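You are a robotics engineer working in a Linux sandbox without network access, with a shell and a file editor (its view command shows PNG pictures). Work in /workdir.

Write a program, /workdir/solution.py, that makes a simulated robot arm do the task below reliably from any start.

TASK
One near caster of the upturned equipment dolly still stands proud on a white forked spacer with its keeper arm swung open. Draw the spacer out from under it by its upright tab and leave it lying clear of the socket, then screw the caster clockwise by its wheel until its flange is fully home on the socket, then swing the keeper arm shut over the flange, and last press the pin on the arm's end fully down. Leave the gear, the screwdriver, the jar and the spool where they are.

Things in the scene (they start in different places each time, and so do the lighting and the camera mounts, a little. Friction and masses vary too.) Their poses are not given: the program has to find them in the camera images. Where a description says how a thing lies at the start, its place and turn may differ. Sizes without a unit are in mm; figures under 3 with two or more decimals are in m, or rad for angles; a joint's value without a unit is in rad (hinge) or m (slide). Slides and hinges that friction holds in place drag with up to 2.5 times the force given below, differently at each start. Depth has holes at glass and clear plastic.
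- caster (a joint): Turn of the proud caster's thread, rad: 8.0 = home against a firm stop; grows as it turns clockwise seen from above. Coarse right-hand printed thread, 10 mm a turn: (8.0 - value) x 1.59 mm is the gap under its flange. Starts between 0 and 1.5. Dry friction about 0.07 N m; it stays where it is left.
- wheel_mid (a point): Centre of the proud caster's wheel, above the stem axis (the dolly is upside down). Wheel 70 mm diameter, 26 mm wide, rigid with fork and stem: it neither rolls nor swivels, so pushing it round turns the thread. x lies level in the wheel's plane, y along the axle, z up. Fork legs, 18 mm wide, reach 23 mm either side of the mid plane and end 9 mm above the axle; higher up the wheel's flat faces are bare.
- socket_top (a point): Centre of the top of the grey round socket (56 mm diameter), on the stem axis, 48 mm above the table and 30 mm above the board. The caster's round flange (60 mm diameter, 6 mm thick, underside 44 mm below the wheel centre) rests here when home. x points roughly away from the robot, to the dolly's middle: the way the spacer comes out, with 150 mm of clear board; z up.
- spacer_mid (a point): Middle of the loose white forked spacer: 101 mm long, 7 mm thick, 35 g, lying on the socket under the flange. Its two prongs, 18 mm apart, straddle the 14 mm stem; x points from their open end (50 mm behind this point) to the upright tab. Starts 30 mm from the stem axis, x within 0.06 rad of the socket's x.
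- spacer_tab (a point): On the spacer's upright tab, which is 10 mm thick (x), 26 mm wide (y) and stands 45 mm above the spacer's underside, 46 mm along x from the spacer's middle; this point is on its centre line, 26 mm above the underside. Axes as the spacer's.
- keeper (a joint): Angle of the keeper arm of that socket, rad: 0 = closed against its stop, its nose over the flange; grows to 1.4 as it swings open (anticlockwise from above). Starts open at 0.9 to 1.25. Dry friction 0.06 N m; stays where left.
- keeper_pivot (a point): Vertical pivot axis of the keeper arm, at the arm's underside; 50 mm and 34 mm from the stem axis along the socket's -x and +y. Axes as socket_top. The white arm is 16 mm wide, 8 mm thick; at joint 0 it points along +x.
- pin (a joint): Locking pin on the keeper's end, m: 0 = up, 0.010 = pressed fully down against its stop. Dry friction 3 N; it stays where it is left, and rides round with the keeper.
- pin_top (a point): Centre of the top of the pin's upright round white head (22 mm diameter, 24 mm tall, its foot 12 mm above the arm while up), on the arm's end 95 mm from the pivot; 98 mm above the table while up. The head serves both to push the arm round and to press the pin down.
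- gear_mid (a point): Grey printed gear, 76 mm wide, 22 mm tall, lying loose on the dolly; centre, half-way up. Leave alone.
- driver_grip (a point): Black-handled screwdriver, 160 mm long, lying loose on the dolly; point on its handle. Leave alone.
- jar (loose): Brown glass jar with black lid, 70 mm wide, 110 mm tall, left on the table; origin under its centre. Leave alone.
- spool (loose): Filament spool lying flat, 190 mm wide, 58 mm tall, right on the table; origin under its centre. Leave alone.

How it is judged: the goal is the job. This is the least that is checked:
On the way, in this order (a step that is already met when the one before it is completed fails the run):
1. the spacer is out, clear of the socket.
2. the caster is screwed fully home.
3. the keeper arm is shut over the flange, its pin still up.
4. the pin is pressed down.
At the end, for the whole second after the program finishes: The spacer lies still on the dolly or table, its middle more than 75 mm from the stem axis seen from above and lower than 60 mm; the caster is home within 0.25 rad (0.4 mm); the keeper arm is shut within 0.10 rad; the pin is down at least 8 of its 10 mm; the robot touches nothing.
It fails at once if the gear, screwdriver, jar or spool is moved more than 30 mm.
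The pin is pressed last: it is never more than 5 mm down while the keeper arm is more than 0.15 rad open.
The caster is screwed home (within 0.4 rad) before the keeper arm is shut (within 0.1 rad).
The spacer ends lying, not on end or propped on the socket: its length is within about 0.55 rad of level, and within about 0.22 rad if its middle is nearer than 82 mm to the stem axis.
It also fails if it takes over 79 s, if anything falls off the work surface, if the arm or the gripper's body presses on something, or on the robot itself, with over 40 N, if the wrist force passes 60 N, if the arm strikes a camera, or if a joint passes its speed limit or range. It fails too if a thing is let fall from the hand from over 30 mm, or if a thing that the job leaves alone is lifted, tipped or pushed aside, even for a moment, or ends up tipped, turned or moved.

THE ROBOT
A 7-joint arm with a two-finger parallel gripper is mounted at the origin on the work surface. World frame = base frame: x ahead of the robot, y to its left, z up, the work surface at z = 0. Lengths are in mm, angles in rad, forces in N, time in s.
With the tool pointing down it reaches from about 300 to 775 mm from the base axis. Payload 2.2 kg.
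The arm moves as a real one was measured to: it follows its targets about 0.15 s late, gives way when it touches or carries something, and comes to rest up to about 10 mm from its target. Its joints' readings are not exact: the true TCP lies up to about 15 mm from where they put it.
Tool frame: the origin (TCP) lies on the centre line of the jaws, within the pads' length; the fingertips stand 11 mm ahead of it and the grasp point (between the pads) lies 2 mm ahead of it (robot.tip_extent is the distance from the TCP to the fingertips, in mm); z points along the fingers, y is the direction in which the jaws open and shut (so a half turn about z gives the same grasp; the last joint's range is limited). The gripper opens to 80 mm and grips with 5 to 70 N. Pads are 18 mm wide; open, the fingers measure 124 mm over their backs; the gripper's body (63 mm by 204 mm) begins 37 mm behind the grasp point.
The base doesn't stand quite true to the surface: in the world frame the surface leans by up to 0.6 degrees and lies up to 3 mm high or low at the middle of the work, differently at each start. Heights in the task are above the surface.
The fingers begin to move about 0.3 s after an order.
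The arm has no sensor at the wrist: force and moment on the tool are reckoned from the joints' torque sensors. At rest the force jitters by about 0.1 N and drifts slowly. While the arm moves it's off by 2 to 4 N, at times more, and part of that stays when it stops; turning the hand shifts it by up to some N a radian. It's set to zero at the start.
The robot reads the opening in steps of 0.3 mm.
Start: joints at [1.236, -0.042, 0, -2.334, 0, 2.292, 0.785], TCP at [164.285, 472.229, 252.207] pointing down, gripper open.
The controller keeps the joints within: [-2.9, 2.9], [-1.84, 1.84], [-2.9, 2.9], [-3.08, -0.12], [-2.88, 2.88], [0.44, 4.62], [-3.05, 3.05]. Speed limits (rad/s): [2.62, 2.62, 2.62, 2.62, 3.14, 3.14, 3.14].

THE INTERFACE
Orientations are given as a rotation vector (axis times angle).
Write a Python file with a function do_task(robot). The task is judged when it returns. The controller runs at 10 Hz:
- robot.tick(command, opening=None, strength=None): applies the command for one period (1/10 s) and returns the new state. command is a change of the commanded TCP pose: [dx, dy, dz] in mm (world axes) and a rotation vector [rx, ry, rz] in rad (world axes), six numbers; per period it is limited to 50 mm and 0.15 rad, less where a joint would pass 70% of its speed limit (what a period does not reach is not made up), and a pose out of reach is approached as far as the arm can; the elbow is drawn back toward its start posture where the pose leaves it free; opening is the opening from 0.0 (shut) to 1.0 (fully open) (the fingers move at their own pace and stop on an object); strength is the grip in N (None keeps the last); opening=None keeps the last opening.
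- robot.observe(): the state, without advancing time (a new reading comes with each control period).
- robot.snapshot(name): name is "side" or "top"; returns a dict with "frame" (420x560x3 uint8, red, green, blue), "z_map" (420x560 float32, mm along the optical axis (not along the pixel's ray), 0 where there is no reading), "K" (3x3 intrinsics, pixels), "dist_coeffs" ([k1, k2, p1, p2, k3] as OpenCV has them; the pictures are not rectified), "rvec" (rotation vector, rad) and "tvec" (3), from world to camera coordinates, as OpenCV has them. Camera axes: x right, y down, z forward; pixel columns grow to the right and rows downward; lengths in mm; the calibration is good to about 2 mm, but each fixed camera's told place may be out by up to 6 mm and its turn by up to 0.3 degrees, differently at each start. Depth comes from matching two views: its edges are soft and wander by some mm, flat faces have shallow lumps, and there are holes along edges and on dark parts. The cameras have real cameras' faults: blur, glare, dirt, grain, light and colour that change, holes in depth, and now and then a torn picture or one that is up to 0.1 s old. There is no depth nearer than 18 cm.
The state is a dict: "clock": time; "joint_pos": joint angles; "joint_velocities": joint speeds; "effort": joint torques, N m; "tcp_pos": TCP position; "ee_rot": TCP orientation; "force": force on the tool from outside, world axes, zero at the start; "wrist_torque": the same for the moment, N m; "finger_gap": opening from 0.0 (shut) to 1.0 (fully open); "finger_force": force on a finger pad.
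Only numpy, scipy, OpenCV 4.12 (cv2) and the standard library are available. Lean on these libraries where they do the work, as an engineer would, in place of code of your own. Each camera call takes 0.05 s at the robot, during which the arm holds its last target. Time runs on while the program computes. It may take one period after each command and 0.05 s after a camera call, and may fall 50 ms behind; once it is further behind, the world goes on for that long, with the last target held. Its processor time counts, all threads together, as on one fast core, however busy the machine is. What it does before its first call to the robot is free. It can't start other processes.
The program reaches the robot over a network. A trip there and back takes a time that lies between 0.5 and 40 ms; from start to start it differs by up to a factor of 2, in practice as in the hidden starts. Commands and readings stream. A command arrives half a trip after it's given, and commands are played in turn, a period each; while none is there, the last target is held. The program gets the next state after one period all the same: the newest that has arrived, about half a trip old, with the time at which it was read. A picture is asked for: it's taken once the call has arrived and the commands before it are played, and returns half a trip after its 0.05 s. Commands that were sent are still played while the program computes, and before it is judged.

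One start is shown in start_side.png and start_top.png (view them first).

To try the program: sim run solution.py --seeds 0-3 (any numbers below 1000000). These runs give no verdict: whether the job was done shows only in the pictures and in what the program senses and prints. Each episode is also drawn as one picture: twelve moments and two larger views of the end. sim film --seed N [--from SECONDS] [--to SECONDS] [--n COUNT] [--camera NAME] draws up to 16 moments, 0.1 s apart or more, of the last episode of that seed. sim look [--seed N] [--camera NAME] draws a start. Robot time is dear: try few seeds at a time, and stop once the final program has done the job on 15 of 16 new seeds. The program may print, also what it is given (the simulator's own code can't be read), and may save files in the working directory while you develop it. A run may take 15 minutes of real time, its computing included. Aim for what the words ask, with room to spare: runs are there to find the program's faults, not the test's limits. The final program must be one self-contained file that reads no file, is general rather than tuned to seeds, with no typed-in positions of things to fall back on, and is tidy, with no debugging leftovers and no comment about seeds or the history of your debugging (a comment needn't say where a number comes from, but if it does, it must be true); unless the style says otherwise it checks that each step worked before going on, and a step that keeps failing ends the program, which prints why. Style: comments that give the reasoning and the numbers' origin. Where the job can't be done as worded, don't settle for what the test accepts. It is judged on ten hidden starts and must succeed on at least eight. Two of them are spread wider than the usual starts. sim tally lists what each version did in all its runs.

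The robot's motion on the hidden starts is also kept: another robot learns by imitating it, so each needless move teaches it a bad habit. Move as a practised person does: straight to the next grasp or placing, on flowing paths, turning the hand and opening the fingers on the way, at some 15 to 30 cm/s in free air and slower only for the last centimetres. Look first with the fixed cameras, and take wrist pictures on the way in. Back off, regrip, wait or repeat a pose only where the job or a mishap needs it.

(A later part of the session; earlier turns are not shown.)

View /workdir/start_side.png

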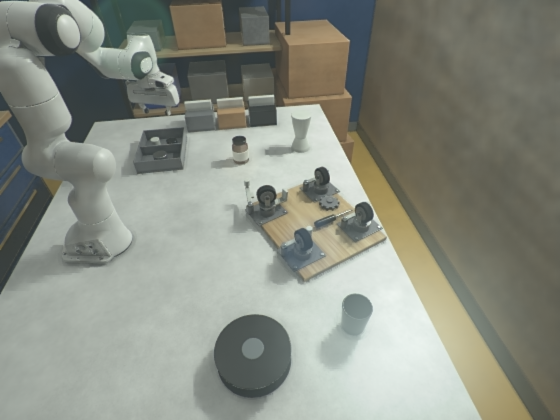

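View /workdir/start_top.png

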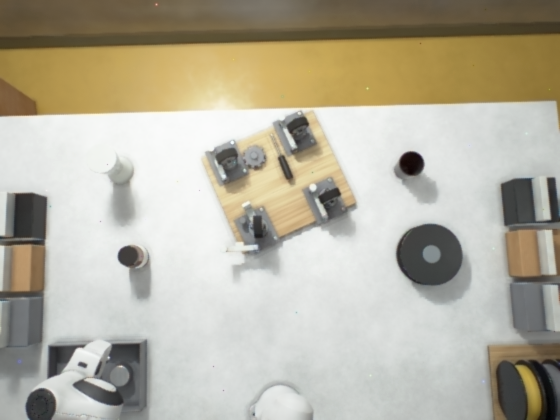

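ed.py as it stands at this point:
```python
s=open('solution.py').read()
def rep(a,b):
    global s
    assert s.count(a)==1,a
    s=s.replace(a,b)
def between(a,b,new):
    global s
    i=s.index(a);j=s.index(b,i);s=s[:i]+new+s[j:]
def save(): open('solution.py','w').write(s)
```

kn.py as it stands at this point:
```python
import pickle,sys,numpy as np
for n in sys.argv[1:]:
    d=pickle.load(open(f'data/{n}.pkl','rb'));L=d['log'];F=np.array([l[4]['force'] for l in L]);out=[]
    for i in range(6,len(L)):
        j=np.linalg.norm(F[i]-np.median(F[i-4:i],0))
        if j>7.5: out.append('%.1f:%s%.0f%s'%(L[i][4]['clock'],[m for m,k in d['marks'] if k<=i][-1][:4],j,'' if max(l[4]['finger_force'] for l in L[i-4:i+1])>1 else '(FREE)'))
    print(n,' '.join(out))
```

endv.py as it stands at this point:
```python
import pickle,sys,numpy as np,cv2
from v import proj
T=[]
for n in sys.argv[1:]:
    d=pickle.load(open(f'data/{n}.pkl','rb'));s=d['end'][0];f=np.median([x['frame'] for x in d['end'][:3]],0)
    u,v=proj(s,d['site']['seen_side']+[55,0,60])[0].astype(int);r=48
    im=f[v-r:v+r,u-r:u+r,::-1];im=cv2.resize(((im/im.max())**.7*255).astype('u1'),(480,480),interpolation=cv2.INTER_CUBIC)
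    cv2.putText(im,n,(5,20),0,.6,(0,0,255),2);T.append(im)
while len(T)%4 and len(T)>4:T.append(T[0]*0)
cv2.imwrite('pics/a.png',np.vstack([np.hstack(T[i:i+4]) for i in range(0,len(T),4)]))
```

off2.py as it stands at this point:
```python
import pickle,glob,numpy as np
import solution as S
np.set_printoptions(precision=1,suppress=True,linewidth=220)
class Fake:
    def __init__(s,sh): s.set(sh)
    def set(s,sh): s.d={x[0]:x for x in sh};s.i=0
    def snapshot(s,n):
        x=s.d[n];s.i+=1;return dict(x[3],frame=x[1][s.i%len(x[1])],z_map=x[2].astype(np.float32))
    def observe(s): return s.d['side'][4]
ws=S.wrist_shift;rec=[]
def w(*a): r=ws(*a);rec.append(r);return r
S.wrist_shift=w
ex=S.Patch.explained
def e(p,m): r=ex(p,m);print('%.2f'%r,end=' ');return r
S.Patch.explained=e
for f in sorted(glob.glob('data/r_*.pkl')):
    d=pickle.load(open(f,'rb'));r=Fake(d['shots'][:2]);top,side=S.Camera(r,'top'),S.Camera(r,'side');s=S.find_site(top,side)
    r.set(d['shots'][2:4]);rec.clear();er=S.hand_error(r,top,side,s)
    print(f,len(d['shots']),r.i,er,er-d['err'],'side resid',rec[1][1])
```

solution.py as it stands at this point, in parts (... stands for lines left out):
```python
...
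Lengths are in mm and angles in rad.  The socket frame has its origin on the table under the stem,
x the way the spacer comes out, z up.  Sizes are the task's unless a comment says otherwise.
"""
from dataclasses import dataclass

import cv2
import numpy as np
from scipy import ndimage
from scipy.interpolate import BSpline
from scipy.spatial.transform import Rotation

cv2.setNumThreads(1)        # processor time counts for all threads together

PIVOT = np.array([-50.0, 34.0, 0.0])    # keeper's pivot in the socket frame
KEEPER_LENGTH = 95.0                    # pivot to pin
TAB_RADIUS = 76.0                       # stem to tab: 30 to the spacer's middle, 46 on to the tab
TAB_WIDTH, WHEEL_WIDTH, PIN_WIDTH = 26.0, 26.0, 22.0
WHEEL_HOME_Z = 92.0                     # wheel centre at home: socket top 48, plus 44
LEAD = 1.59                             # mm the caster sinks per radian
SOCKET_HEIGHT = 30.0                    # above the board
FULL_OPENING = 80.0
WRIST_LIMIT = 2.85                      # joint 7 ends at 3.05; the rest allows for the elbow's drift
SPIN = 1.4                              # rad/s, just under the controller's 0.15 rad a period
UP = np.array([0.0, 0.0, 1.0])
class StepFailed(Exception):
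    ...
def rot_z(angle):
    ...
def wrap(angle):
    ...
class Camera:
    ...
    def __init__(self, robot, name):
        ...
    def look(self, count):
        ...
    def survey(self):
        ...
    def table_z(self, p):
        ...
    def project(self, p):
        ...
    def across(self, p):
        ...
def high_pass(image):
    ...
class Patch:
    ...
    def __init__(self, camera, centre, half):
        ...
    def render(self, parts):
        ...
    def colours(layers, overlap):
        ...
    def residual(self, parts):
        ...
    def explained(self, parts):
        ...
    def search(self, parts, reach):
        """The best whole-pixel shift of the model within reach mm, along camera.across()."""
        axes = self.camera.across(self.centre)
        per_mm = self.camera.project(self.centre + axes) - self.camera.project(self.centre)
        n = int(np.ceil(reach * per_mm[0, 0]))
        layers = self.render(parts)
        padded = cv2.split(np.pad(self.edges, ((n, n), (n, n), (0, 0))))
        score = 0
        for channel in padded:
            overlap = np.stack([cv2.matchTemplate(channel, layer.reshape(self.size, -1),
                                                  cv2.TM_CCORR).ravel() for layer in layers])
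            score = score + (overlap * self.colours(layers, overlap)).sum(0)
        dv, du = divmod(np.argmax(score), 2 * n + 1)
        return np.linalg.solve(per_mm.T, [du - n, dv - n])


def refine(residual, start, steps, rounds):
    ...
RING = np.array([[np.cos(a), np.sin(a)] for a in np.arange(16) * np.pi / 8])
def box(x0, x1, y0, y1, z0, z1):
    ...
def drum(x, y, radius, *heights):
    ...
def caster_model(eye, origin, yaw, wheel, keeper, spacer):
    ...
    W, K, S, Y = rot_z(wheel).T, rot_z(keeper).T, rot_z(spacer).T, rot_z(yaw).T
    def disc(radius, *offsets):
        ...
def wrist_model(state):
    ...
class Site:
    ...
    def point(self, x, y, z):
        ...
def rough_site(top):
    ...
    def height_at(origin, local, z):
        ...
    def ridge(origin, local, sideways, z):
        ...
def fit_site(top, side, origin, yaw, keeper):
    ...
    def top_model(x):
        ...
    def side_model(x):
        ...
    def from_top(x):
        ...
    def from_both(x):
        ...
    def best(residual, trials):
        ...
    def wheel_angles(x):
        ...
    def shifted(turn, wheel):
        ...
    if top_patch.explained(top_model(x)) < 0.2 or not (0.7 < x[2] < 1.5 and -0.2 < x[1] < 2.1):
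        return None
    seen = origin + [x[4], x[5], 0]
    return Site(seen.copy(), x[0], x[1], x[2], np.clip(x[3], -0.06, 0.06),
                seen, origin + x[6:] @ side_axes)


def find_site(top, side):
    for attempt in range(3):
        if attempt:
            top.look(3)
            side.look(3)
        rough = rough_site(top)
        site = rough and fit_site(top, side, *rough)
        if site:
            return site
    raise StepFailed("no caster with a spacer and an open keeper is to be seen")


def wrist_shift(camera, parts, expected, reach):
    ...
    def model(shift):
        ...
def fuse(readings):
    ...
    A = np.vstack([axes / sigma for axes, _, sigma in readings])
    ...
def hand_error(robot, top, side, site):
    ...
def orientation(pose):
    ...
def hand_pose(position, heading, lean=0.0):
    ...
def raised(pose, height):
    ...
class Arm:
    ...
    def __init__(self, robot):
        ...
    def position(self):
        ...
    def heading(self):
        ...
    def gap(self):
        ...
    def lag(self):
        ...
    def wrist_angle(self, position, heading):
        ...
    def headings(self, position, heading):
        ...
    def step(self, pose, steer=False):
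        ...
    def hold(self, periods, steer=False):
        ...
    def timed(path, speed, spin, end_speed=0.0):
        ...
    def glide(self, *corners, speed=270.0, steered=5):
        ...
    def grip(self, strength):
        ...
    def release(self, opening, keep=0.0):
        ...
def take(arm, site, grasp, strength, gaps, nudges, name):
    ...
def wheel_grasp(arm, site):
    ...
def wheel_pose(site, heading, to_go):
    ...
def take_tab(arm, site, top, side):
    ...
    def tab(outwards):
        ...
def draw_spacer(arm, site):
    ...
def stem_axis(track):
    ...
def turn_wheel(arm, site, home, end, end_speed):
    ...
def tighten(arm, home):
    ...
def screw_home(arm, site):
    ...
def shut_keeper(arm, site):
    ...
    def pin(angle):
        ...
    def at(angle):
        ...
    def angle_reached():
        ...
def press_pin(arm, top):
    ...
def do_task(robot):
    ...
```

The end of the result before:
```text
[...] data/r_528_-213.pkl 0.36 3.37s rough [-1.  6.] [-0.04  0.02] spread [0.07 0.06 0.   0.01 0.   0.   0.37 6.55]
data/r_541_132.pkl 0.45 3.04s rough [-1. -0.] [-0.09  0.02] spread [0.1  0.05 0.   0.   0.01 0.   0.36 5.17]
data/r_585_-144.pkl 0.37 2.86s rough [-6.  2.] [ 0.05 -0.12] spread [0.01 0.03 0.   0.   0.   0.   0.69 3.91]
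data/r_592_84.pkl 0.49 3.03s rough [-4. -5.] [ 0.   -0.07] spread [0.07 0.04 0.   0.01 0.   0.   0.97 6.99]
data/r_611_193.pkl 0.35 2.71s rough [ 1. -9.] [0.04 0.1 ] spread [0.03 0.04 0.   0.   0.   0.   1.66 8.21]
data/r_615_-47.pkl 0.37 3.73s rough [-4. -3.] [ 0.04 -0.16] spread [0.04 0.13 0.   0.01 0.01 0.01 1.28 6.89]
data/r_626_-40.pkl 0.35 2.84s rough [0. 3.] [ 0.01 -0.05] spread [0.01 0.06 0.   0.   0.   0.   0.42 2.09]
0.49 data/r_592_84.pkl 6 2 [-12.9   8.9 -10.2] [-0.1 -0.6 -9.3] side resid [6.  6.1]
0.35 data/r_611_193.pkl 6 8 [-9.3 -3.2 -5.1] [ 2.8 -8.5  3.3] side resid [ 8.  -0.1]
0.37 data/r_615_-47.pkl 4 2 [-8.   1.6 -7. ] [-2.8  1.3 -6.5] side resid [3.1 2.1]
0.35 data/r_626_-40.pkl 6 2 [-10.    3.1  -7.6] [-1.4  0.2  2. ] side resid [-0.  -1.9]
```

```bash
cd /workdir; cat > t7.py <<'E'
import pickle,cProfile,pstats,numpy as np
import solution as S
src=open('off2.py').read();exec(src[src.index('class Fake'):src.index('ws=')])
d=pickle.load(open('data/r_615_-47.pkl','rb'));r=Fake(d['shots'][:2])
cProfile.run("S.find_site(S.Camera(r,'top'),S.Camera(r,'side'))",'p.out');pstats.Stats('p.out').sort_stats('tottime').print_stats(7)
E
OMP_NUM_THREADS=1 python3 t7.py | tail -16; sed -n '/^# -* motion/,$p' solution.py
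```

```text

         436608 function calls in 3.823 seconds

   Ordered by: internal time
   List reduced from 277 to 7 due to restriction <7>

   ncalls  tottime  percall  cumtime  percall filename:lineno(function)
      462    1.897    0.004    1.897    0.004 {matchTemplate}
      210    0.329    0.002    1.307    0.006 /workdir/solution.py:135(render)
     2942    0.195    0.000    0.195    0.000 {GaussianBlur}
    11922    0.077    0.000    0.077    0.000 {method 'reduce' of 'numpy.ufunc' objects}


# -------------------------------------------------------------------------------------- motion

def orientation(pose):
    return Rotation.from_euler("ZYX", [pose[3], pose[4], np.pi])


def hand_pose(position, heading, lean=0.0):
    """x, y, z; the heading of the tool's x (square to the jaws); the hand's lean towards it."""
    return np.r_[position, heading, lean]


def raised(pose, height):
    return pose + [0, 0, height, 0, 0]


class Arm:
    """Plays smooth paths, and trims out the few mm by which friction holds the arm off them."""

    def __init__(self, robot):
        self.robot, self.state = robot, robot.observe()
        tool_x = Rotation.from_rotvec(self.state["ee_rot"]).as_matrix()[:, 0]
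        self.pose = hand_pose(self.state["tcp_pos"], np.arctan2(tool_x[1], tool_x[0]))
        self.recent = [self.pose] * 3       # the last poses asked for
        self.sent = self.pose               # the last target, trim included
        self.trim = np.zeros(3)
        self.sway = 0.0                     # outward offset of the target, see glide()
        self.opening, self.strength = FULL_OPENING, 20.0

    @property
    def position(self):
        return self.state["tcp_pos"]

    @property
    def heading(self):
        tool_x = Rotation.from_rotvec(self.state["ee_rot"]).as_matrix()[:, 0]
        return self.pose[3] + wrap(np.arctan2(tool_x[1], tool_x[0]) - self.pose[3])

    @property
    def gap(self):
        return self.state["finger_gap"] * FULL_OPENING

    @property
    def lag(self):
        """What the arm lacks of the pose asked for 0.15 s ago, its normal delay."""
        due = (self.recent[0] + self.recent[1]) / 2
        return np.r_[due[:3] - self.position, due[3] - self.heading, 0]

    def wrist_angle(self, position, heading):
        """Joint 7 at another pose: it follows the arm's swing, and turns against the heading."""
        swing = np.arctan2(position[1], position[0]) - np.arctan2(self.position[1], self.position[0])
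        return self.state["joint_pos"][6] + swing - (heading - self.heading)

    def headings(self, position, heading):
        """The half turns of a grasp that joint 7 can reach, in rising order."""
        options = heading + np.pi * np.arange(-4, 5)
        return options[abs(self.wrist_angle(position, options)) < WRIST_LIMIT]

    def step(self, pose, steer=False):
        """One period.  steer trims the target by the lag, which is only right in free air."""
        outward = np.r_[pose[:2], 0] / np.hypot(*pose[:2])
        target = pose + np.r_[self.trim + self.sway * outward, 0, 0]
        turn = (orientation(target) * orientation(self.sent).inv()).as_rotvec()
        self.state = self.robot.tick(np.r_[target[:3] - self.sent[:3], turn],
                                     self.opening / FULL_OPENING, self.strength)
        self.pose, self.sent, self.recent = pose, target, self.recent[1:] + [pose]
        if steer:
            # Along a quick move the lag tells of the delay rather than of friction: leave that out.
            error, travel = self.lag[:3], self.recent[1][:3] - self.recent[0][:3]
            error = error - travel * (error @ travel) / (travel @ travel + 3.0 ** 2)
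            self.trim = np.clip(self.trim + 0.25 * error, -12, 12)

    def hold(self, periods, steer=False):
        for _ in range(periods):
            self.step(self.pose, steer)

    @staticmethod
    def timed(path, speed, spin, end_speed=0.0):
        """Sample a dense path once a period: ramp up, ease through bends, brake gently."""
        moves = np.diff(path, axis=0) / [speed, speed, speed, spin, spin]
        length = np.linalg.norm(moves, axis=1) + 1e-9       # in seconds at full pace
        tangent = moves / length[:, None]
        bend = np.linalg.norm(np.diff(tangent, axis=0), axis=1) / length[1:]
        pace = np.r_[0, np.minimum(1, np.sqrt(2.5 / (bend + 1e-9))), end_speed]
        for i in range(1, len(pace)):                       # full pace in 0.4 s
            pace[i] = min(pace[i], np.sqrt(pace[i - 1] ** 2 + 2 * length[i - 1] / 0.4))
        for i in reversed(range(len(pace) - 1)):            # to rest in 0.7 s
            pace[i] = min(pace[i], np.sqrt(pace[i + 1] ** 2 + 2 * length[i] / 0.7))
        times = np.r_[0, np.cumsum(2 * length / (pace[1:] + pace[:-1]))]
        ticks = np.linspace(0, times[-1], int(np.ceil(times[-1] * 10)) + 1)[1:]
        return np.stack([np.interp(ticks, times, column) for column in path.T], axis=1)

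    def glide(self, *corners, speed=270.0, steered=5):
        """Move to the last pose along a quadratic B-spline that rounds off the others.

        Friction's pull changes with the direction of travel, so an old trim is let fade and only
        the last periods, steered in number, are trimmed.
        """
        points = np.array([self.pose, *corners])
        degree = min(2, len(corners))
        knots = np.r_[[0] * degree, np.linspace(0, 1, len(points) - degree + 1), [1] * degree]
        poses = self.timed(BSpline(knots, points, degree)(np.linspace(0, 1, 200)), speed, SPIN)
        for i, pose in enumerate(poses):
            # Measured: the hand drifts some 5 mm towards the base as it sinks, away as it rises.
            self.sway = np.clip(self.sway - 0.6 * (pose[2] - self.pose[2]), -5, 5)
            steer = len(poses) - i <= steered
            if not steer:
                self.trim *= 0.7
            self.step(pose, steer)

    def grip(self, strength):
        """Shut the fingers and return the gap at which they stop."""
        self.opening, self.strength = 0.0, strength
        self.hold(3, steer=True)            # the fingers' 0.3 s delay lets the arm settle
        for _ in range(15):
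            self.hold(1)
            if self.state["finger_force"] > 0.6 * strength or self.gap < 3:
                break
        self.hold(1)
        return self.gap

    def release(self, opening, keep=0.0):
        """Open, shedding all but the share keep of the load so that the hand does not spring."""
        held, self.opening = self.gap, opening
        loaded, relaxed = self.sent, hand_pose(self.position, self.heading, self.pose[4])
        self.trim, self.sway = np.zeros(3), 0.0
        for share in ((1 + keep) / 2, keep):
            self.step(relaxed + share * (loaded - relaxed))
        for _ in range(12):
            if self.gap > held + 6:
                return
            self.hold(1)
        raise StepFailed("the fingers do not open")


# ------------------------------------------------------------------------------------- the job

def take(arm, site, grasp, strength, gaps, nudges, name):
    """Grip at the pose just reached; on a miss, move the site by each nudge in turn and try again.

    A nudge is in the hand's heading frame.  Along the jaws the fingers find the part by
    themselves, so a miss is across them or in height.
    """
    opening, origin = arm.opening, site.origin.copy()
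    for nudge in [*nudges, None]:
        if gaps[0] < arm.grip(strength) < gaps[1]:
            return
        print(f"The fingers shut to {arm.gap:.0f} mm instead of on {name}.")
        arm.release(opening)
        if nudge is not None:
            shift = rot_z(grasp[3]) @ nudge
            site.origin, again = origin + shift, grasp + np.r_[shift, 0, 0]
            arm.glide(raised(arm.pose, 30), raised(again, 30), again, speed=100)
    raise StepFailed(f"could not grip {name}")


def wheel_grasp(arm, site):
    """The first grasp of the wheel, wound as far anticlockwise as joint 7 allows."""
    heading = arm.headings(site.origin, site.yaw + site.wheel + np.pi / 2)[-1]
    return wheel_pose(site, heading, 2 * np.pi + site.wheel)


def wheel_pose(site, heading, to_go):
    """The TCP 26 mm over the axle: the fingertips end 6 mm above the fork's legs."""
    return hand_pose(site.point(0, 0, WHEEL_HOME_Z + 26 + to_go * LEAD), heading)


def take_tab(arm, site, top, side):
    """Grip the tab by its edges: the hand's narrow side then passes 10 mm from the wheel."""
    def tab(outwards):
        # At 85 mm the pads cover the tab's top 19 mm; 1 mm outwards is for the wheel's sake.
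        return site.point(*rot_z(site.spacer) @ [TAB_RADIUS + 1 + outwards, 0, 85])

    wheel_heading = wheel_grasp(arm, site)[3]
    heading = min(arm.headings(tab(0), site.yaw + site.spacer),
                  key=lambda h: abs(h - arm.heading) + abs(h - wheel_heading))
    # Until the hand's error is known, it stays clear of the wheel by more than that error.
    hover = raised(hand_pose(tab(6), heading), 50)
    arm.opening = 56.0
    arm.glide(raised(hover + 0.1 * (arm.pose - hover), 70), hover, steered=0)
    arm.hold(2)
    site.origin = site.seen_top - hand_error(arm.robot, top, side, site)
    grasp = hand_pose(tab(0), heading)
    arm.glide(raised(grasp, 30), grasp, speed=150)
    away = np.cos(heading - site.yaw)       # +1 or -1: the tool's x points away from the wheel or at it
    take(arm, site, grasp, 30, (TAB_WIDTH - 4, TAB_WIDTH + 4),
         [(10 * away, 0, -5), (-8 * away, 0, -5)], "the spacer's tab")


def draw_spacer(arm, site):
    """Slide the spacer level until its prongs are past the flange, then lay it on the board."""
    out = np.r_[rot_z(site.yaw + site.spacer)[:, 0], 0, 0]
    start = raised(hand_pose(arm.position, arm.pose[3]), 1)     # 3 mm are free under the flange
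    # The prongs end 20 mm beyond the stem and must pass the 30 mm flange: 50 mm, and 8 to spare.
    # 73 mm puts the spacer's middle 103 mm from the stem; less will do at the arm's full reach.
    pull = np.clip(73 - (np.hypot(*(start + 73 * out)[:2]) - 780), 64, 73)
    # The prongs' ends land on the 4 mm mounting plate: come to rest just there, without a knock.
    laid = raised(start + pull * out, -(SOCKET_HEIGHT - 4))
    arm.glide(start + 10 * out, start + 48 * out, start + pull * out, laid, speed=130, steered=99)
    arm.hold(2)
    drawn, sunk = (arm.position - start[:3]) @ out[:3], start[2] - arm.position[2]
    if abs(arm.gap - TAB_WIDTH) > 4:
        raise StepFailed("the spacer slipped from the fingers")
    if drawn < 56 or sunk < SOCKET_HEIGHT - 12:
        raise StepFailed(f"the spacer is stuck: drawn {drawn:.0f} mm, lowered {sunk:.0f} mm")
    arm.release(42)                 # no wider: the screwdriver lies some 50 mm to one side


def stem_axis(track):
    """A hand that grips off centre circles the stem; return that circle's centre."""
    x, y, heading = np.array(track).T
    centre = np.linalg.lstsq(np.c_[np.ones(len(x)), np.exp(1j * heading)], x + 1j * y,
                             rcond=None)[0][0]
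    return centre.real, centre.imag


def turn_wheel(arm, site, home, end, end_speed):
    """Turn clockwise to the heading end, sinking with the thread, and feel the stem's place."""
    path = np.linspace(arm.pose, wheel_pose(site, end, end - home), 60)
    track = []
    for pose in arm.timed(path, 100.0, SPIN, end_speed):
        arm.step(pose)
        track.append([*arm.position[:2], arm.heading])
        if arm.lag[3] < -0.3:
            raise StepFailed(f"the caster jams {arm.heading - home:.1f} rad short of home")
    if track[0][2] - track[-1][2] > 2:      # a shorter arc does not fix its centre well
        site.origin[:2] = stem_axis(track)


def tighten(arm, home):
    """Creep on to the stop, which shows as torque on joint 7 or as the jaws being prised apart.

    The thread's friction is under 0.2 N m, and the reading wanders by about as much.
    """
    torques, gap = [], arm.gap
    while arm.pose[3] > home - 0.6:
        arm.step(arm.pose - [0, 0, 0.035 * LEAD, 0.035, 0])
        torques.append(arm.state["effort"][6])
        if torques[-1] > np.median(torques[:3]) + 0.7 or arm.gap > gap + 1.5:
            # The wheel may sit some 0.1 rad askew in the pads; much earlier, it is not the stop.
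            if arm.heading > home + 0.25:
                raise StepFailed(f"the caster jams {arm.heading - home:.2f} rad short of home")
            return
    raise StepFailed("the caster turns on without meeting its stop")


def screw_home(arm, site):
    grasp = wheel_grasp(arm, site)
    home = grasp[3] - 2 * np.pi - site.wheel        # the hand's heading at home, with this grasp
    # Straight up off the tab first: the hand's long side must be above the wheels before it turns.
    above = raised(grasp, 45)
    rise = hand_pose(np.r_[arm.pose[:2], above[2] - 10], arm.pose[3])
    arm.opening = 70.0
    arm.glide(rise, above, grasp)
    for _ in range(4):
        # A low grasp takes the fork's legs, 46 mm across, which turns the caster just as well.
        take(arm, site, arm.pose, 70, (WHEEL_WIDTH - 4, 50), [(0, 0, -10)], "the wheel")
        last = arm.heading - (WRIST_LIMIT - arm.state["joint_pos"][6])
        if last < home:
            turn_wheel(arm, site, home, home + 0.22, end_speed=0.25)
            tighten(arm, home)
            arm.release(56)
            return
        # Joint 7 runs out: stop (leaving a worthwhile last stroke) and take the wheel again half
        # a turn back, hopping so that the open fingers clear the tyre's ends.
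        turn_wheel(arm, site, home, max(last, home + 1.3), end_speed=0.0)
        arm.hold(1)
        arm.release(FULL_OPENING)
        # The wheel lies where the hand really stopped; on the way back it falls 0.02 rad short.
        heading, home = arm.heading + np.pi + 0.02, home + np.pi
        again = wheel_pose(site, heading, heading - home)
        arm.glide(raised(again - [0, 0, 0, np.pi - 0.3, 0], 20),
                  raised(again - [0, 0, 0, 0.3, 0], 20), again)
    raise StepFailed("the caster is not home after four strokes")


def shut_keeper(arm, site):
    """Take the pin's head, jaws along its path, and carry it round to the keeper's stop.

    Returns the hand's height with the pin up.
    """
    def pin(angle):
        # The pads take the head's top 14 mm only, so the hand's body passes over the 110 mm jar.
        return site.point(*PIVOT + rot_z(angle) @ [KEEPER_LENGTH, 0, 95])

    options = [h - site.keeper for h in arm.headings(pin(site.keeper), site.yaw + site.keeper)]
    shut = min((h for h in options if abs(arm.wrist_angle(pin(0), h)) < WRIST_LIMIT),
               key=lambda h: abs(h + site.keeper - arm.heading))
    # Upright, the hand's body would come down just beside the wheel: lean it away from the pivot.
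    lean = 0.12 * np.cos(shut - site.yaw)

    def at(angle):
        return hand_pose(pin(angle), shut + angle, lean)

    def angle_reached():
        x, y, _ = (arm.position - site.point(*PIVOT)) @ rot_z(site.yaw)
        return np.arctan2(y, x)

    grasp = at(site.keeper)
    arm.glide(raised(arm.pose, 50), raised(grasp, 70), grasp)
    take(arm, site, grasp, 45, (PIN_WIDTH - 4, PIN_WIDTH + 4),
         [(9, 0, -4), (-9, 0, -4)], "the pin's head")
    # 3 N would push the pin down, and the arm's own friction can give twice that as it reverses:
    # aiming 8 mm high (about 8 N) keeps the pin against its top stop.
    top = arm.position[2]
    arm.trim[2] += 8
    for pose in arm.timed(np.array([at(a) for a in np.linspace(site.keeper, 0, 60)]),
                          130.0, SPIN, end_speed=0.2):
        arm.step(pose)
        arm.trim[2] += np.clip(top - 0.5 - arm.position[2], 0, 1)
    reached = []
    for angle in np.arange(-0.025, -0.3, -0.025):
        arm.step(hand_pose(pin(angle), shut, lean))
        reached.append(angle_reached())
        if reached[-1] - angle > 0.11 and len(reached) > 2 and reached[-3] - reached[-1] < 0.01:
            break       # the target is 10 mm ahead and the hand no longer follows
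    else:
        raise StepFailed("the keeper swings on without meeting its stop")
    if abs(reached[-1]) > 0.12 or abs(arm.gap - PIN_WIDTH) > 4:
        raise StepFailed(f"the keeper is not shut: the hand stops at {reached[-1]:.2f} rad")
    return max(top, arm.position[2])


def press_pin(arm, top):
    """Still holding the head, press until the hand has sunk by the pin's stroke and stalls."""
    arm.strength = 60.0
    depths = []
    for _ in range(14):             # the arm gives about 1 mm a newton: at most some 30 N
        arm.step(raised(arm.pose, -3.5))
        depths.append(top - arm.position[2])
        if len(depths) > 2 and depths[-1] > 8.5 and depths[-1] - depths[-3] < 0.7:
            break
    if depths[-1] < 8.5:
        raise StepFailed(f"the pin goes down only {depths[-1]:.1f} mm")
    arm.release(50, keep=0.3)       # still bearing on both stops until the fingers are off
    arm.glide(raised(arm.pose, 70))


def do_task(robot):
    arm = Arm(robot)
    top, side = Camera(robot, "top"), Camera(robot, "side")
    try:
        site = find_site(top, side)
        take_tab(arm, site, top, side)
        draw_spacer(arm, site)
        screw_home(arm, site)
        press_pin(arm, shut_keeper(arm, site))
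    except StepFailed as reason:
        print("Stopped:", reason)
        return
    print("Done: spacer out, caster home, keeper shut, pin down.")
```

```bash
cd /workdir; python3 - <<'E'
from ed import *
between("        padded = cv2.split","        dv, du",'''        padded = np.pad(self.edges, ((n, n), (n, n), (0, 0)))[None]
        kernels = layers.reshape(-1, self.size, self.size, 1)[:, ::-1, ::-1]
        overlap = signal.fftconvolve(padded, kernels, "valid", axes=(1, 2)).reshape(len(parts), -1)
        score = (overlap * self.colours(layers, overlap)).sum(0).reshape(-1, 3).sum(1)
''')
rep("from scipy import ndimage","from scipy import ndimage, signal")
rep("the screwdriver lies some 50 mm to one side","the screwdriver can lie some 50 mm to one side")
rep('''    away = np.cos(heading - site.yaw)       # +1 or -1: the tool's x points away from the wheel or at it
''','''    away = np.cos(heading - site.yaw)       # about +1 if the tool's x points away from the wheel
''')
rep('''    def timed(path, speed, spin, end_speed=0.0):
        """Sample a dense path once a period: ramp up, ease through bends, brake gently."""
        moves = np.diff(path, axis=0) / [speed, speed, speed, spin, spin]''','''    def timed(path, speed, end_pace=0.0):
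        """Sample a dense path once a period: ramp up, ease through bends, brake gently.

        Full pace is speed in mm/s or SPIN, whichever binds; end_pace is a share of it.
        """
        moves = np.diff(path, axis=0) / [speed, speed, speed, SPIN, SPIN]''')
s_=__import__('ed')
s_.s=s_.s.replace("end_speed","end_pace").replace("speed, SPIN)\n        for i, pose","speed)\n        for i, pose").replace("100.0, SPIN, end_pace","100.0, end_pace")
rep('''    for pose in arm.timed(np.array([at(a) for a in np.linspace(site.keeper, 0, 60)]),
                          130.0, SPIN, end_pace=0.2):''','''    swing = np.array([at(angle) for angle in np.linspace(site.keeper, 0, 60)])
    for pose in arm.timed(swing, 130.0, end_pace=0.2):''')
rep("speed=130, steered=99)","speed=130,\n              steered=np.inf)")
rep("def screw_home(arm, site):\n",'def screw_home(arm, site):\n    """Turn the wheel in strokes as long as joint 7 allows, until the caster meets its stop."""\n')
rep("def find_site(top, side):\n",'def find_site(top, side):\n    """Find the proud caster, with fresh pictures if the fit is poor."""\n')
save()
E
OMP_NUM_THREADS=1 python3 t7.py | tail -14|head -8; OMP_NUM_THREADS=1 python3 off2.py | cut -c1-110; awk 'length>101' solution.py; grep -n "SPIN" solution.py
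```

```text

   Ordered by: internal time
   List reduced from 330 to 7 due to restriction <7>

   ncalls  tottime  percall  cumtime  percall filename:lineno(function)
      210    0.249    0.001    0.997    0.005 /workdir/solution.py:135(render)
     2942    0.146    0.000    0.146    0.000 {GaussianBlur}
0.52 data/r_394_294.pkl 4 2 [-15.8  -5.1  -0.3] [-3.3 -0.7 -6.2] side resid [-1.2  0.7]
0.38 data/r_459_185.pkl 6 2 [-7.9 -3.6 -5. ] [-1.1 -0.8 -5.4] side resid [ 2.1 -2.6]
0.57 data/r_487_-22.pkl 4 2 [-15.5   8.3  -3.6] [-2.6  0.7 -6.5] side resid [ 0.6 -3.5]
0.55 data/r_501_-120.pkl 4 2 [-9.  -0.6 -3.4] [-1.   0.3 -6.4] side resid [-1.4  3. ]
0.42 data/r_506_30.pkl 4 2 [-3.6  3.5 -6.4] [-0.1 -0.1  0.4] side resid [3.6 1.6]
0.59 data/r_508_-135.pkl 4 2 [-16.2   6.1  -1.5] [-0.9  0.3 -6.4] side resid [1.8 0.2]
0.49 data/r_509_-168.pkl 4 2 [-10.5   9.   -6.1] [-2.3  2.1 -6.3] side resid [3.5 0.8]
0.46 data/r_525_281.pkl 4 2 [-1.6  4.5 -5.2] [-1.  -0.6 -6.3] side resid [ 6.  -0.6]
0.36 data/r_528_-213.pkl 4 2 [-12.5   6.4  -6.1] [-0.8  0.4 -6.4] side resid [1.  0.4]
0.45 data/r_541_132.pkl 4 2 [-9.9 -1.4 -4.2] [ 0.1 -0.2 -7.9] side resid [1.9 0.3]
0.37 data/r_585_-144.pkl 4 2 [-5.7  1.4 -9.4] [-1.   0.2 -6.4] side resid [ 1.4 -2.5]
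0.49 data/r_592_84.pkl 6 2 [-12.9   8.9 -10.2] [-0.1 -0.6 -9.3] side resid [6.  6.1]
0.35 data/r_611_193.pkl 6 8 [-9.3 -3.2 -5.1] [ 2.8 -8.5  3.3] side resid [ 8.  -0.1]
0.37 data/r_615_-47.pkl 4 2 [-8.   1.6 -7. ] [-2.8  1.3 -6.5] side resid [3.1 2.1]
0.35 data/r_626_-40.pkl 6 2 [-10.    3.1  -7.6] [-1.4  0.2  2. ] side resid [-0.  -1.9]
            (u0, v0), (u1, v1) = np.clip([hull.min(0) - 3, hull.max(0) + 4], 0, self.size).astype(int)
            readings.append((top.R[2:], [np.median(depth[depth > 0]) * top.depth_scale - middle], 4.0))
30:SPIN = 1.4                              # rad/s, just under the controller's 0.15 rad a period
501:        Full pace is speed in mm/s or SPIN, whichever binds; end_pace is a share of it.
503:        moves = np.diff(path, axis=0) / [speed, speed, speed, SPIN, SPIN]
```

```bash
cd /workdir; python3 - <<'E'
from ed import *
rep('''            (u0, v0), (u1, v1) = np.clip([hull.min(0) - 3, hull.max(0) + 4], 0, self.size).astype(int)
''','''            bounds = np.clip([hull.min(0) - 3, hull.max(0) + 4], 0, self.size)
            (u0, v0), (u1, v1) = bounds.astype(int)
''')
rep('''            readings.append((top.R[2:], [np.median(depth[depth > 0]) * top.depth_scale - middle], 4.0))
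''','''            seen = np.median(depth[depth > 0]) * top.depth_scale
            readings.append((top.R[2:], [seen - middle], 4.0))
''')
save()
E
cat solution.py dbg_tail.py > dbg.py; (cat dbg.py; echo '
_he=hand_error
def hand_error(r,t,s,site): return _he(r,t,s,site)-rot_z(site.yaw)@[19,0,0]') > inj.py; sim run inj.py --seeds 4 | grep -v drawn;  sim run dbg.py --seeds 100-107 | grep -v -E "drawn|printed" | tee o.txt; N=$(grep -o 'r_[0-9_-]*$' o.txt); python3 kn.py $N; python3 endv.py $N
```

View /workdir/pics/a.png

```text
seed 4: ran (39.62 s, 0.44 s of it while the program computed)
  peaks (forces smoothed over 0.04 s; joint_speed as a share of its limit): {'wrist_N': 24.67, 'joint_speed': 0.43}
  printed:
    site [ 509. -168.    0.] [0.06 0.96 1.09 0.01]
    hand_error [-10.6   7.8  -6. ]
    The fingers shut to 1 mm instead of on the spacer's tab.
    The fingers shut to 1 mm instead of on the spacer's tab.
    felt - expected [ 1.4 -1. ]
    home at -0.01 gap 25.7 e 0.94
    keeper 0.006 r 90.9 dz 0.0
    pin travel 11.8
    Done: spacer out, caster home, keeper shut, pin down.
    r_509_-168
1 run
seed 100: ran (33.8 s, 0.8 s of it while the program computed)
  peaks (forces smoothed over 0.04 s; joint_speed as a share of its limit): {'wrist_N': 23.31, 'joint_speed': 0.46}
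    site [ 459. -191.    1.] [-0.08  0.49  1.15  0.05]
    hand_error [-10.   -2.4  -4.8]
    felt - expected [0.7 0.6]
    home at -0.02 gap 25.7 e 1.09
    keeper 0.010 r 91.4 dz 0.0
    pin travel 11.8
    Done: spacer out, caster home, keeper shut, pin down.
    r_459_-191
seed 101: ran (33.51 s, 0.58 s of it while the program computed)
  peaks (forces smoothed over 0.04 s; joint_speed as a share of its limit): {'wrist_N': 25.39, 'joint_speed': 0.43}
    site [ 537. -315.    2.] [0.4  0.19 0.97 0.03]
    hand_error [-7.6  7.8 -1.6]
    felt - expected [-2.  -0.2]
    home at -0.04 gap 25.7 e 2.85
    keeper 0.006 r 91.4 dz 0.0
    pin travel 11.8
    Done: spacer out, caster home, keeper shut, pin down.
    r_537_-315
seed 102: ran (33.24 s, 0.43 s of it while the program computed)
  peaks (forces smoothed over 0.04 s; joint_speed as a share of its limit): {'wrist_N': 23.87, 'joint_speed': 0.43}
    site [ 567. -146.   -1.] [0.1  0.85 0.95 0.03]
    hand_error [-3.8  7.5 -0.8]
    felt - expected [-1.4 -1.3]
    home at -0.02 gap 25.7 e 1.57
    keeper -0.001 r 92.2 dz 0.0
    pin travel 12.1
    Done: spacer out, caster home, keeper shut, pin down.
    r_567_-146
seed 103: ran (32.99 s, 0.52 s of it while the program computed)
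  peaks (forces smoothed over 0.04 s; joint_speed as a share of its limit): {'wrist_N': 24.07, 'joint_speed': 0.43}
    site [530. -44.   0.] [ 0.48  1.11  0.95 -0.02]
    hand_error [-9.4 11.7 -1.3]
    felt - expected [-0.4 -2.9]
    home at -0.02 gap 25.7 e 0.95
    keeper 0.005 r 91.7 dz 0.0
    pin travel 11.8
    Done: spacer out, caster home, keeper shut, pin down.
    r_530_-44
seed 104: ran (33.21 s, 0.38 s of it while the program computed)
  peaks (forces smoothed over 0.04 s; joint_speed as a share of its limit): {'wrist_N': 22.76, 'joint_speed': 0.43}
    site [ 548. -138.   -1.] [-0.3   1.05  1.04  0.01]
    hand_error [-13.5   7.4  -4.7]
    felt - expected [1.1 0.4]
    felt - expected [ 2.1 -0. ]
    home at -0.02 gap 25.7 e 1.85
    keeper -0.008 r 94.0 dz 0.0
    pin travel 12.0
    Done: spacer out, caster home, keeper shut, pin down.
    r_548_-138
seed 105: ran (37.33 s, 0.52 s of it while the program computed)
  peaks (forces smoothed over 0.04 s; joint_speed as a share of its limit): {'wrist_N': 19.57, 'joint_speed': 0.43}
    site [502. 253.   1.] [-0.1   1.42  1.15 -0.01]
    hand_error [-3.2  5.  -3.8]
    felt - expected [ 0.4 -1.3]
    home at -0.01 gap 25.7 e 1.63
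    keeper -0.019 r 97.1 dz -0.3
    pin travel 11.9
    Done: spacer out, caster home, keeper shut, pin down.
    r_502_253
seed 106: ran (33.08 s, 0.42 s of it while the program computed)
  peaks (forces smoothed over 0.04 s; joint_speed as a share of its limit): {'wrist_N': 22.51, 'joint_speed': 0.45}
    site [ 485. -210.   -1.] [0.05 0.64 0.95 0.04]
    hand_error [-7.8  2.4 -5.1]
    felt - expected [-0.5 -0.3]
    home at -0.02 gap 25.7 e 1.44
    keeper 0.004 r 91.7 dz 0.0
    pin travel 11.8
    Done: spacer out, caster home, keeper shut, pin down.
    r_485_-210
seed 107: ran (33.62 s, 0.54 s of it while the program computed)
  peaks (forces smoothed over 0.04 s; joint_speed as a share of its limit): {'wrist_N': 26.27, 'joint_speed': 0.43}
    site [ 573. -163.    1.] [0.61 0.36 1.21 0.02]
    hand_error [-11.   -1.8  -5.4]
    felt - expected [-0.2 -1.1]
    home at -0.02 gap 25.7 e 0.51
    keeper 0.007 r 91.8 dz 0.0
    pin travel 11.8
    Done: spacer out, caster home, keeper shut, pin down.
    r_573_-163
8 run
r_459_-191 20.3:stem13 20.4:stem11 28.0:shut9 28.1:shut12 30.2:pres8 30.8:pres14 30.9:pres11 31.2:pres12 31.3:pres22 31.4:pres14 31.5:pres8
r_537_-315 20.6:stem15 20.7:stem8 27.9:shut10 30.5:pres12 30.6:pres12 30.7:pres8 31.0:pres14 31.1:pres25 31.2:pres19
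r_567_-146 11.5:scre11 16.0:stem8 16.1:stem10 20.2:stem18 20.3:stem9 21.4:turn8 27.5:shut8 27.6:shut12 27.7:shut13 29.7:pres8 30.2:pres12 30.3:pres12 30.7:pres10 30.8:pres22 30.9:pres19
r_530_-44 11.1:scre8 16.0:stem10 20.1:stem19 20.2:stem11 27.4:shut8 27.5:shut10 29.3:pres8 29.4:pres8 30.0:pres13 30.1:pres10 30.4:pres13 30.5:pres23 30.6:pres18
r_548_-138 15.6:stem11 15.7:stem10 19.7:stem16 19.8:stem12 27.5:shut11 27.6:shut10 30.2:pres12 30.3:pres13 30.4:pres9 30.7:pres8 30.8:pres21 30.9:pres18 31.0:pres8
r_502_253 19.2:stem18 19.3:stem12 20.3:turn8 32.3:shut10 32.4:shut9 34.3:pres12 34.4:pres11 34.8:pres9 34.9:pres18 35.0:pres13
r_485_-210 11.5:scre11 11.6:scre8 20.1:stem18 20.2:stem10 27.5:shut9 27.6:shut8 30.0:pres13 30.1:pres13 30.5:pres10 30.6:pres19 30.7:pres17 30.8:pres8
r_573_-163 20.4:stem18 20.4:stem8 27.6:shut10 27.8:shut10 30.6:pres13 30.6:pres13 30.8:pres8 31.1:pres14 31.1:pres26 31.2:pres19 31.4:pres8
```

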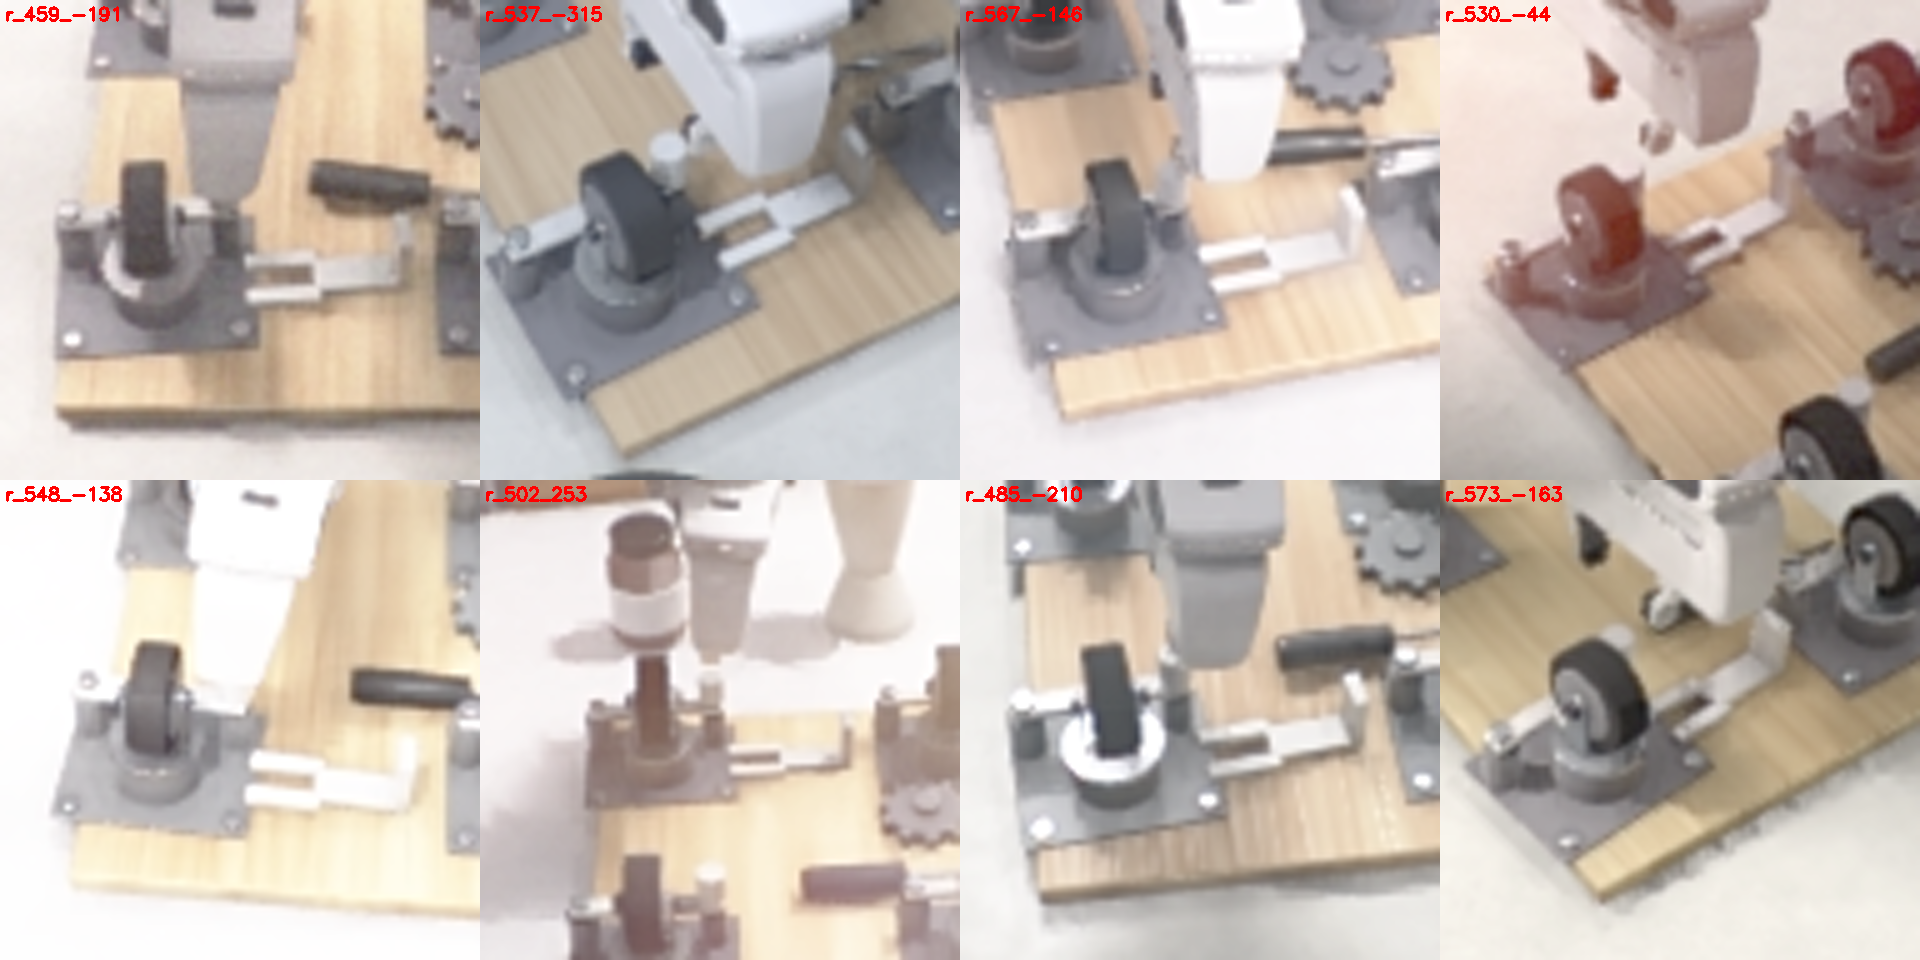

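```bash
cd /workdir; sim run solution.py --seeds 108-115 | tee o2.txt | grep -v -E "drawn|printed"; python3 - <<'E'
import re,cv2,numpy as np
T=[]
for f in re.findall(r'/workdir/pics/\S+png',open('o2.txt').read()):
    im=cv2.imread(f)[675:];T.append(cv2.resize(im[70:330,790:1070],(480,446),interpolation=cv2.INTER_CUBIC))
cv2.imwrite('pics/a.png',np.vstack([np.hstack(T[:4]),np.hstack(T[4:])]))
E
sim tally | tail -20; grep -n -i -E "seed|debug|open\(" solution.py
```

View /workdir/pics/a.png

```text
seed 108: ran (32.71 s, 0.47 s of it while the program computed)
  peaks (forces smoothed over 0.04 s; joint_speed as a share of its limit): {'wrist_N': 21.56, 'joint_speed': 0.44}
    Done: spacer out, caster home, keeper shut, pin down.
seed 109: ran (37.36 s, 0.72 s of it while the program computed)
  peaks (forces smoothed over 0.04 s; joint_speed as a share of its limit): {'wrist_N': 20.34, 'joint_speed': 0.43}
    Done: spacer out, caster home, keeper shut, pin down.
seed 110: ran (32.5 s, 0.41 s of it while the program computed)
  peaks (forces smoothed over 0.04 s; joint_speed as a share of its limit): {'wrist_N': 24.34, 'joint_speed': 0.44}
    Done: spacer out, caster home, keeper shut, pin down.
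seed 111: ran (32.44 s, 0.33 s of it while the program computed)
  peaks (forces smoothed over 0.04 s; joint_speed as a share of its limit): {'wrist_N': 22.75, 'joint_speed': 0.42}
    Done: spacer out, caster home, keeper shut, pin down.
seed 112: ran (37.49 s, 0.67 s of it while the program computed)
  peaks (forces smoothed over 0.04 s; joint_speed as a share of its limit): {'wrist_N': 21.33, 'joint_speed': 0.43}
    Done: spacer out, caster home, keeper shut, pin down.
seed 113: ran (33.16 s, 0.72 s of it while the program computed)
  peaks (forces smoothed over 0.04 s; joint_speed as a share of its limit): {'wrist_N': 20.78, 'joint_speed': 0.43}
    Done: spacer out, caster home, keeper shut, pin down.
seed 114: ran (32.76 s, 0.46 s of it while the program computed)
  peaks (forces smoothed over 0.04 s; joint_speed as a share of its limit): {'wrist_N': 20.83, 'joint_speed': 0.47}
    Done: spacer out, caster home, keeper shut, pin down.
seed 115: ran (37.71 s, 0.51 s of it while the program computed)
  peaks (forces smoothed over 0.04 s; joint_speed as a share of its limit): {'wrist_N': 25.02, 'joint_speed': 0.43}
    Done: spacer out, caster home, keeper shut, pin down.
8 run
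version 1, cap.py: 12 runs, on seeds 0-11; peak wrist force 0 N, highest fall 0 mm, largest shift of a thing to be left alone 0 mm
version 2, exp1.py: 2 runs, on seeds 0,4; peak wrist force 21 N, highest fall 0 mm, largest shift of a thing to be left alone 0 mm
version 3, dbg.py: 1 runs, on seeds 4; peak wrist force 23 N, highest fall 1 mm, largest shift of a thing to be left alone 0 mm
version 4, dbg.py: 4 runs, on seeds 0-1,7,11; peak wrist force 25 N, highest fall 0 mm, largest shift of a thing to be left alone 0 mm
version 5, dbg.py: 6 runs, on seeds 0,20-24; peak wrist force 22 N, highest fall 1 mm, largest shift of a thing to be left alone 0 mm
version 6, dbgz.py: 3 runs, on seeds 25-27; peak wrist force 23 N, highest fall 1 mm, largest shift of a thing to be left alone 0 mm
version 7, dbgz.py: 3 runs, on seeds 0,28-29; peak wrist force 21 N, highest fall 1 mm, largest shift of a thing to be left alone 0 mm
version 8, inj.py: 1 runs, on seeds 4; peak wrist force 25 N, highest fall 0 mm, largest shift of a thing to be left alone 0 mm
version 9, dbg.py: 8 runs, on seeds 100-107; peak wrist force 26 N, highest fall 1 mm, largest shift of a thing to be left alone 0 mm
version 10, solution.py as it stands: 8 runs, on seeds 108-115; peak wrist force 25 N, highest fall 1 mm, largest shift of a thing to be left alone 0 mm
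```

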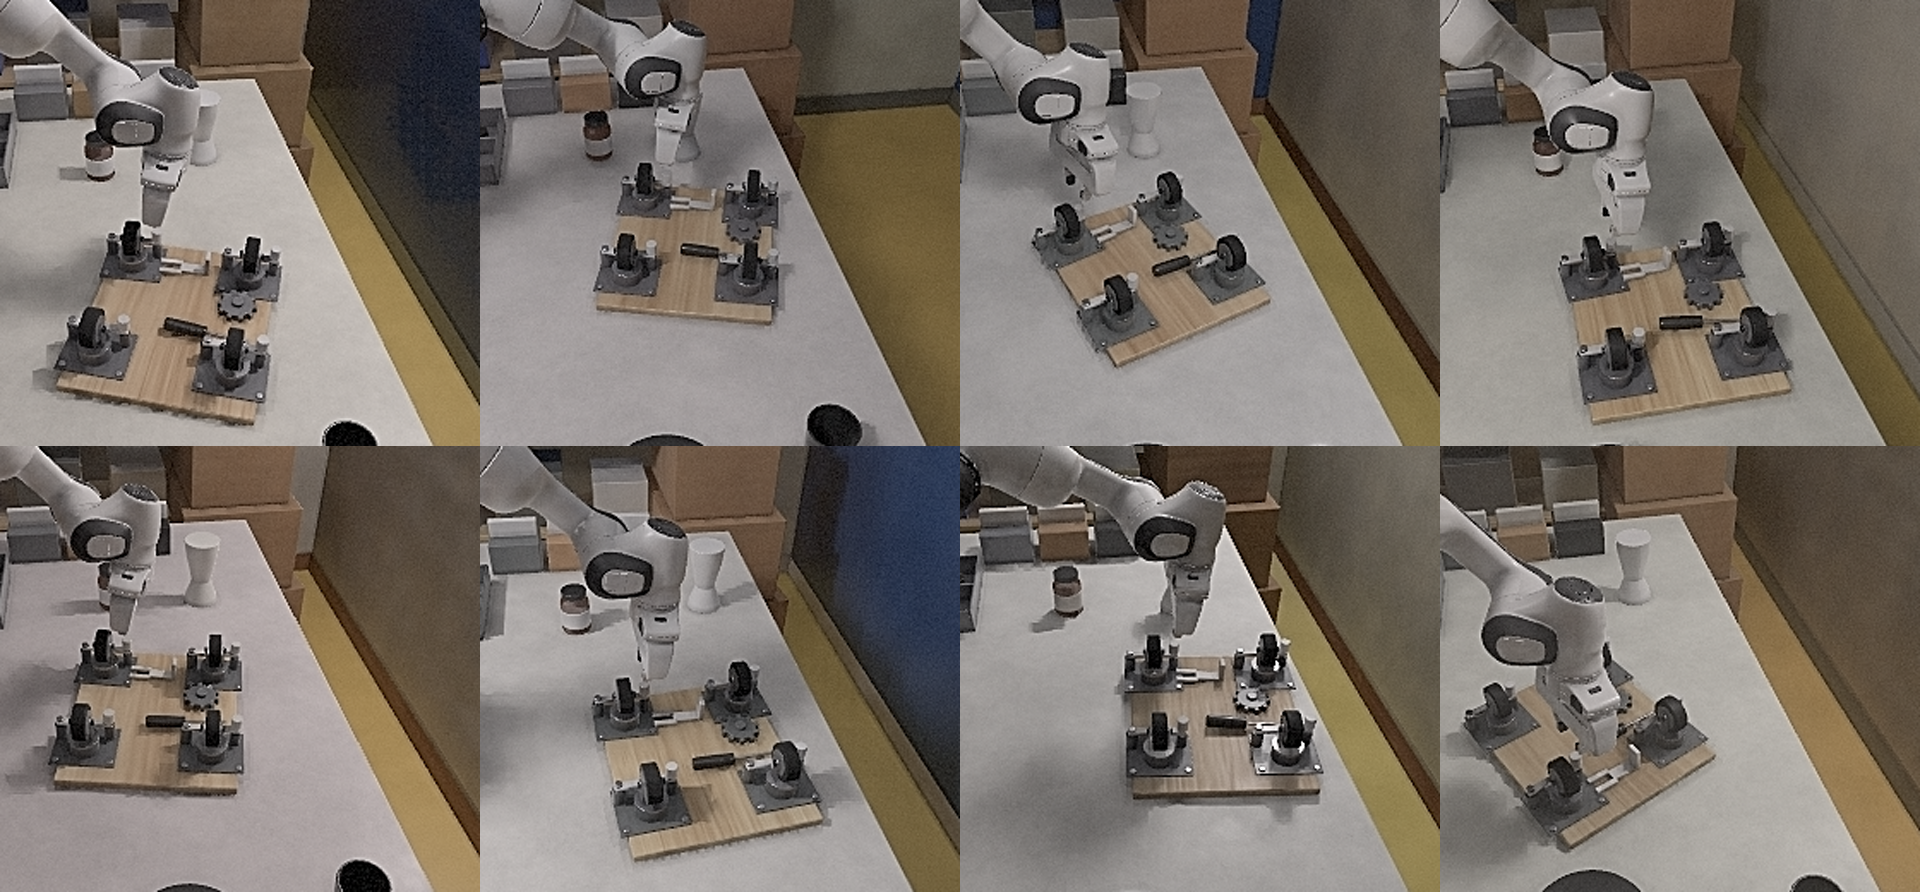

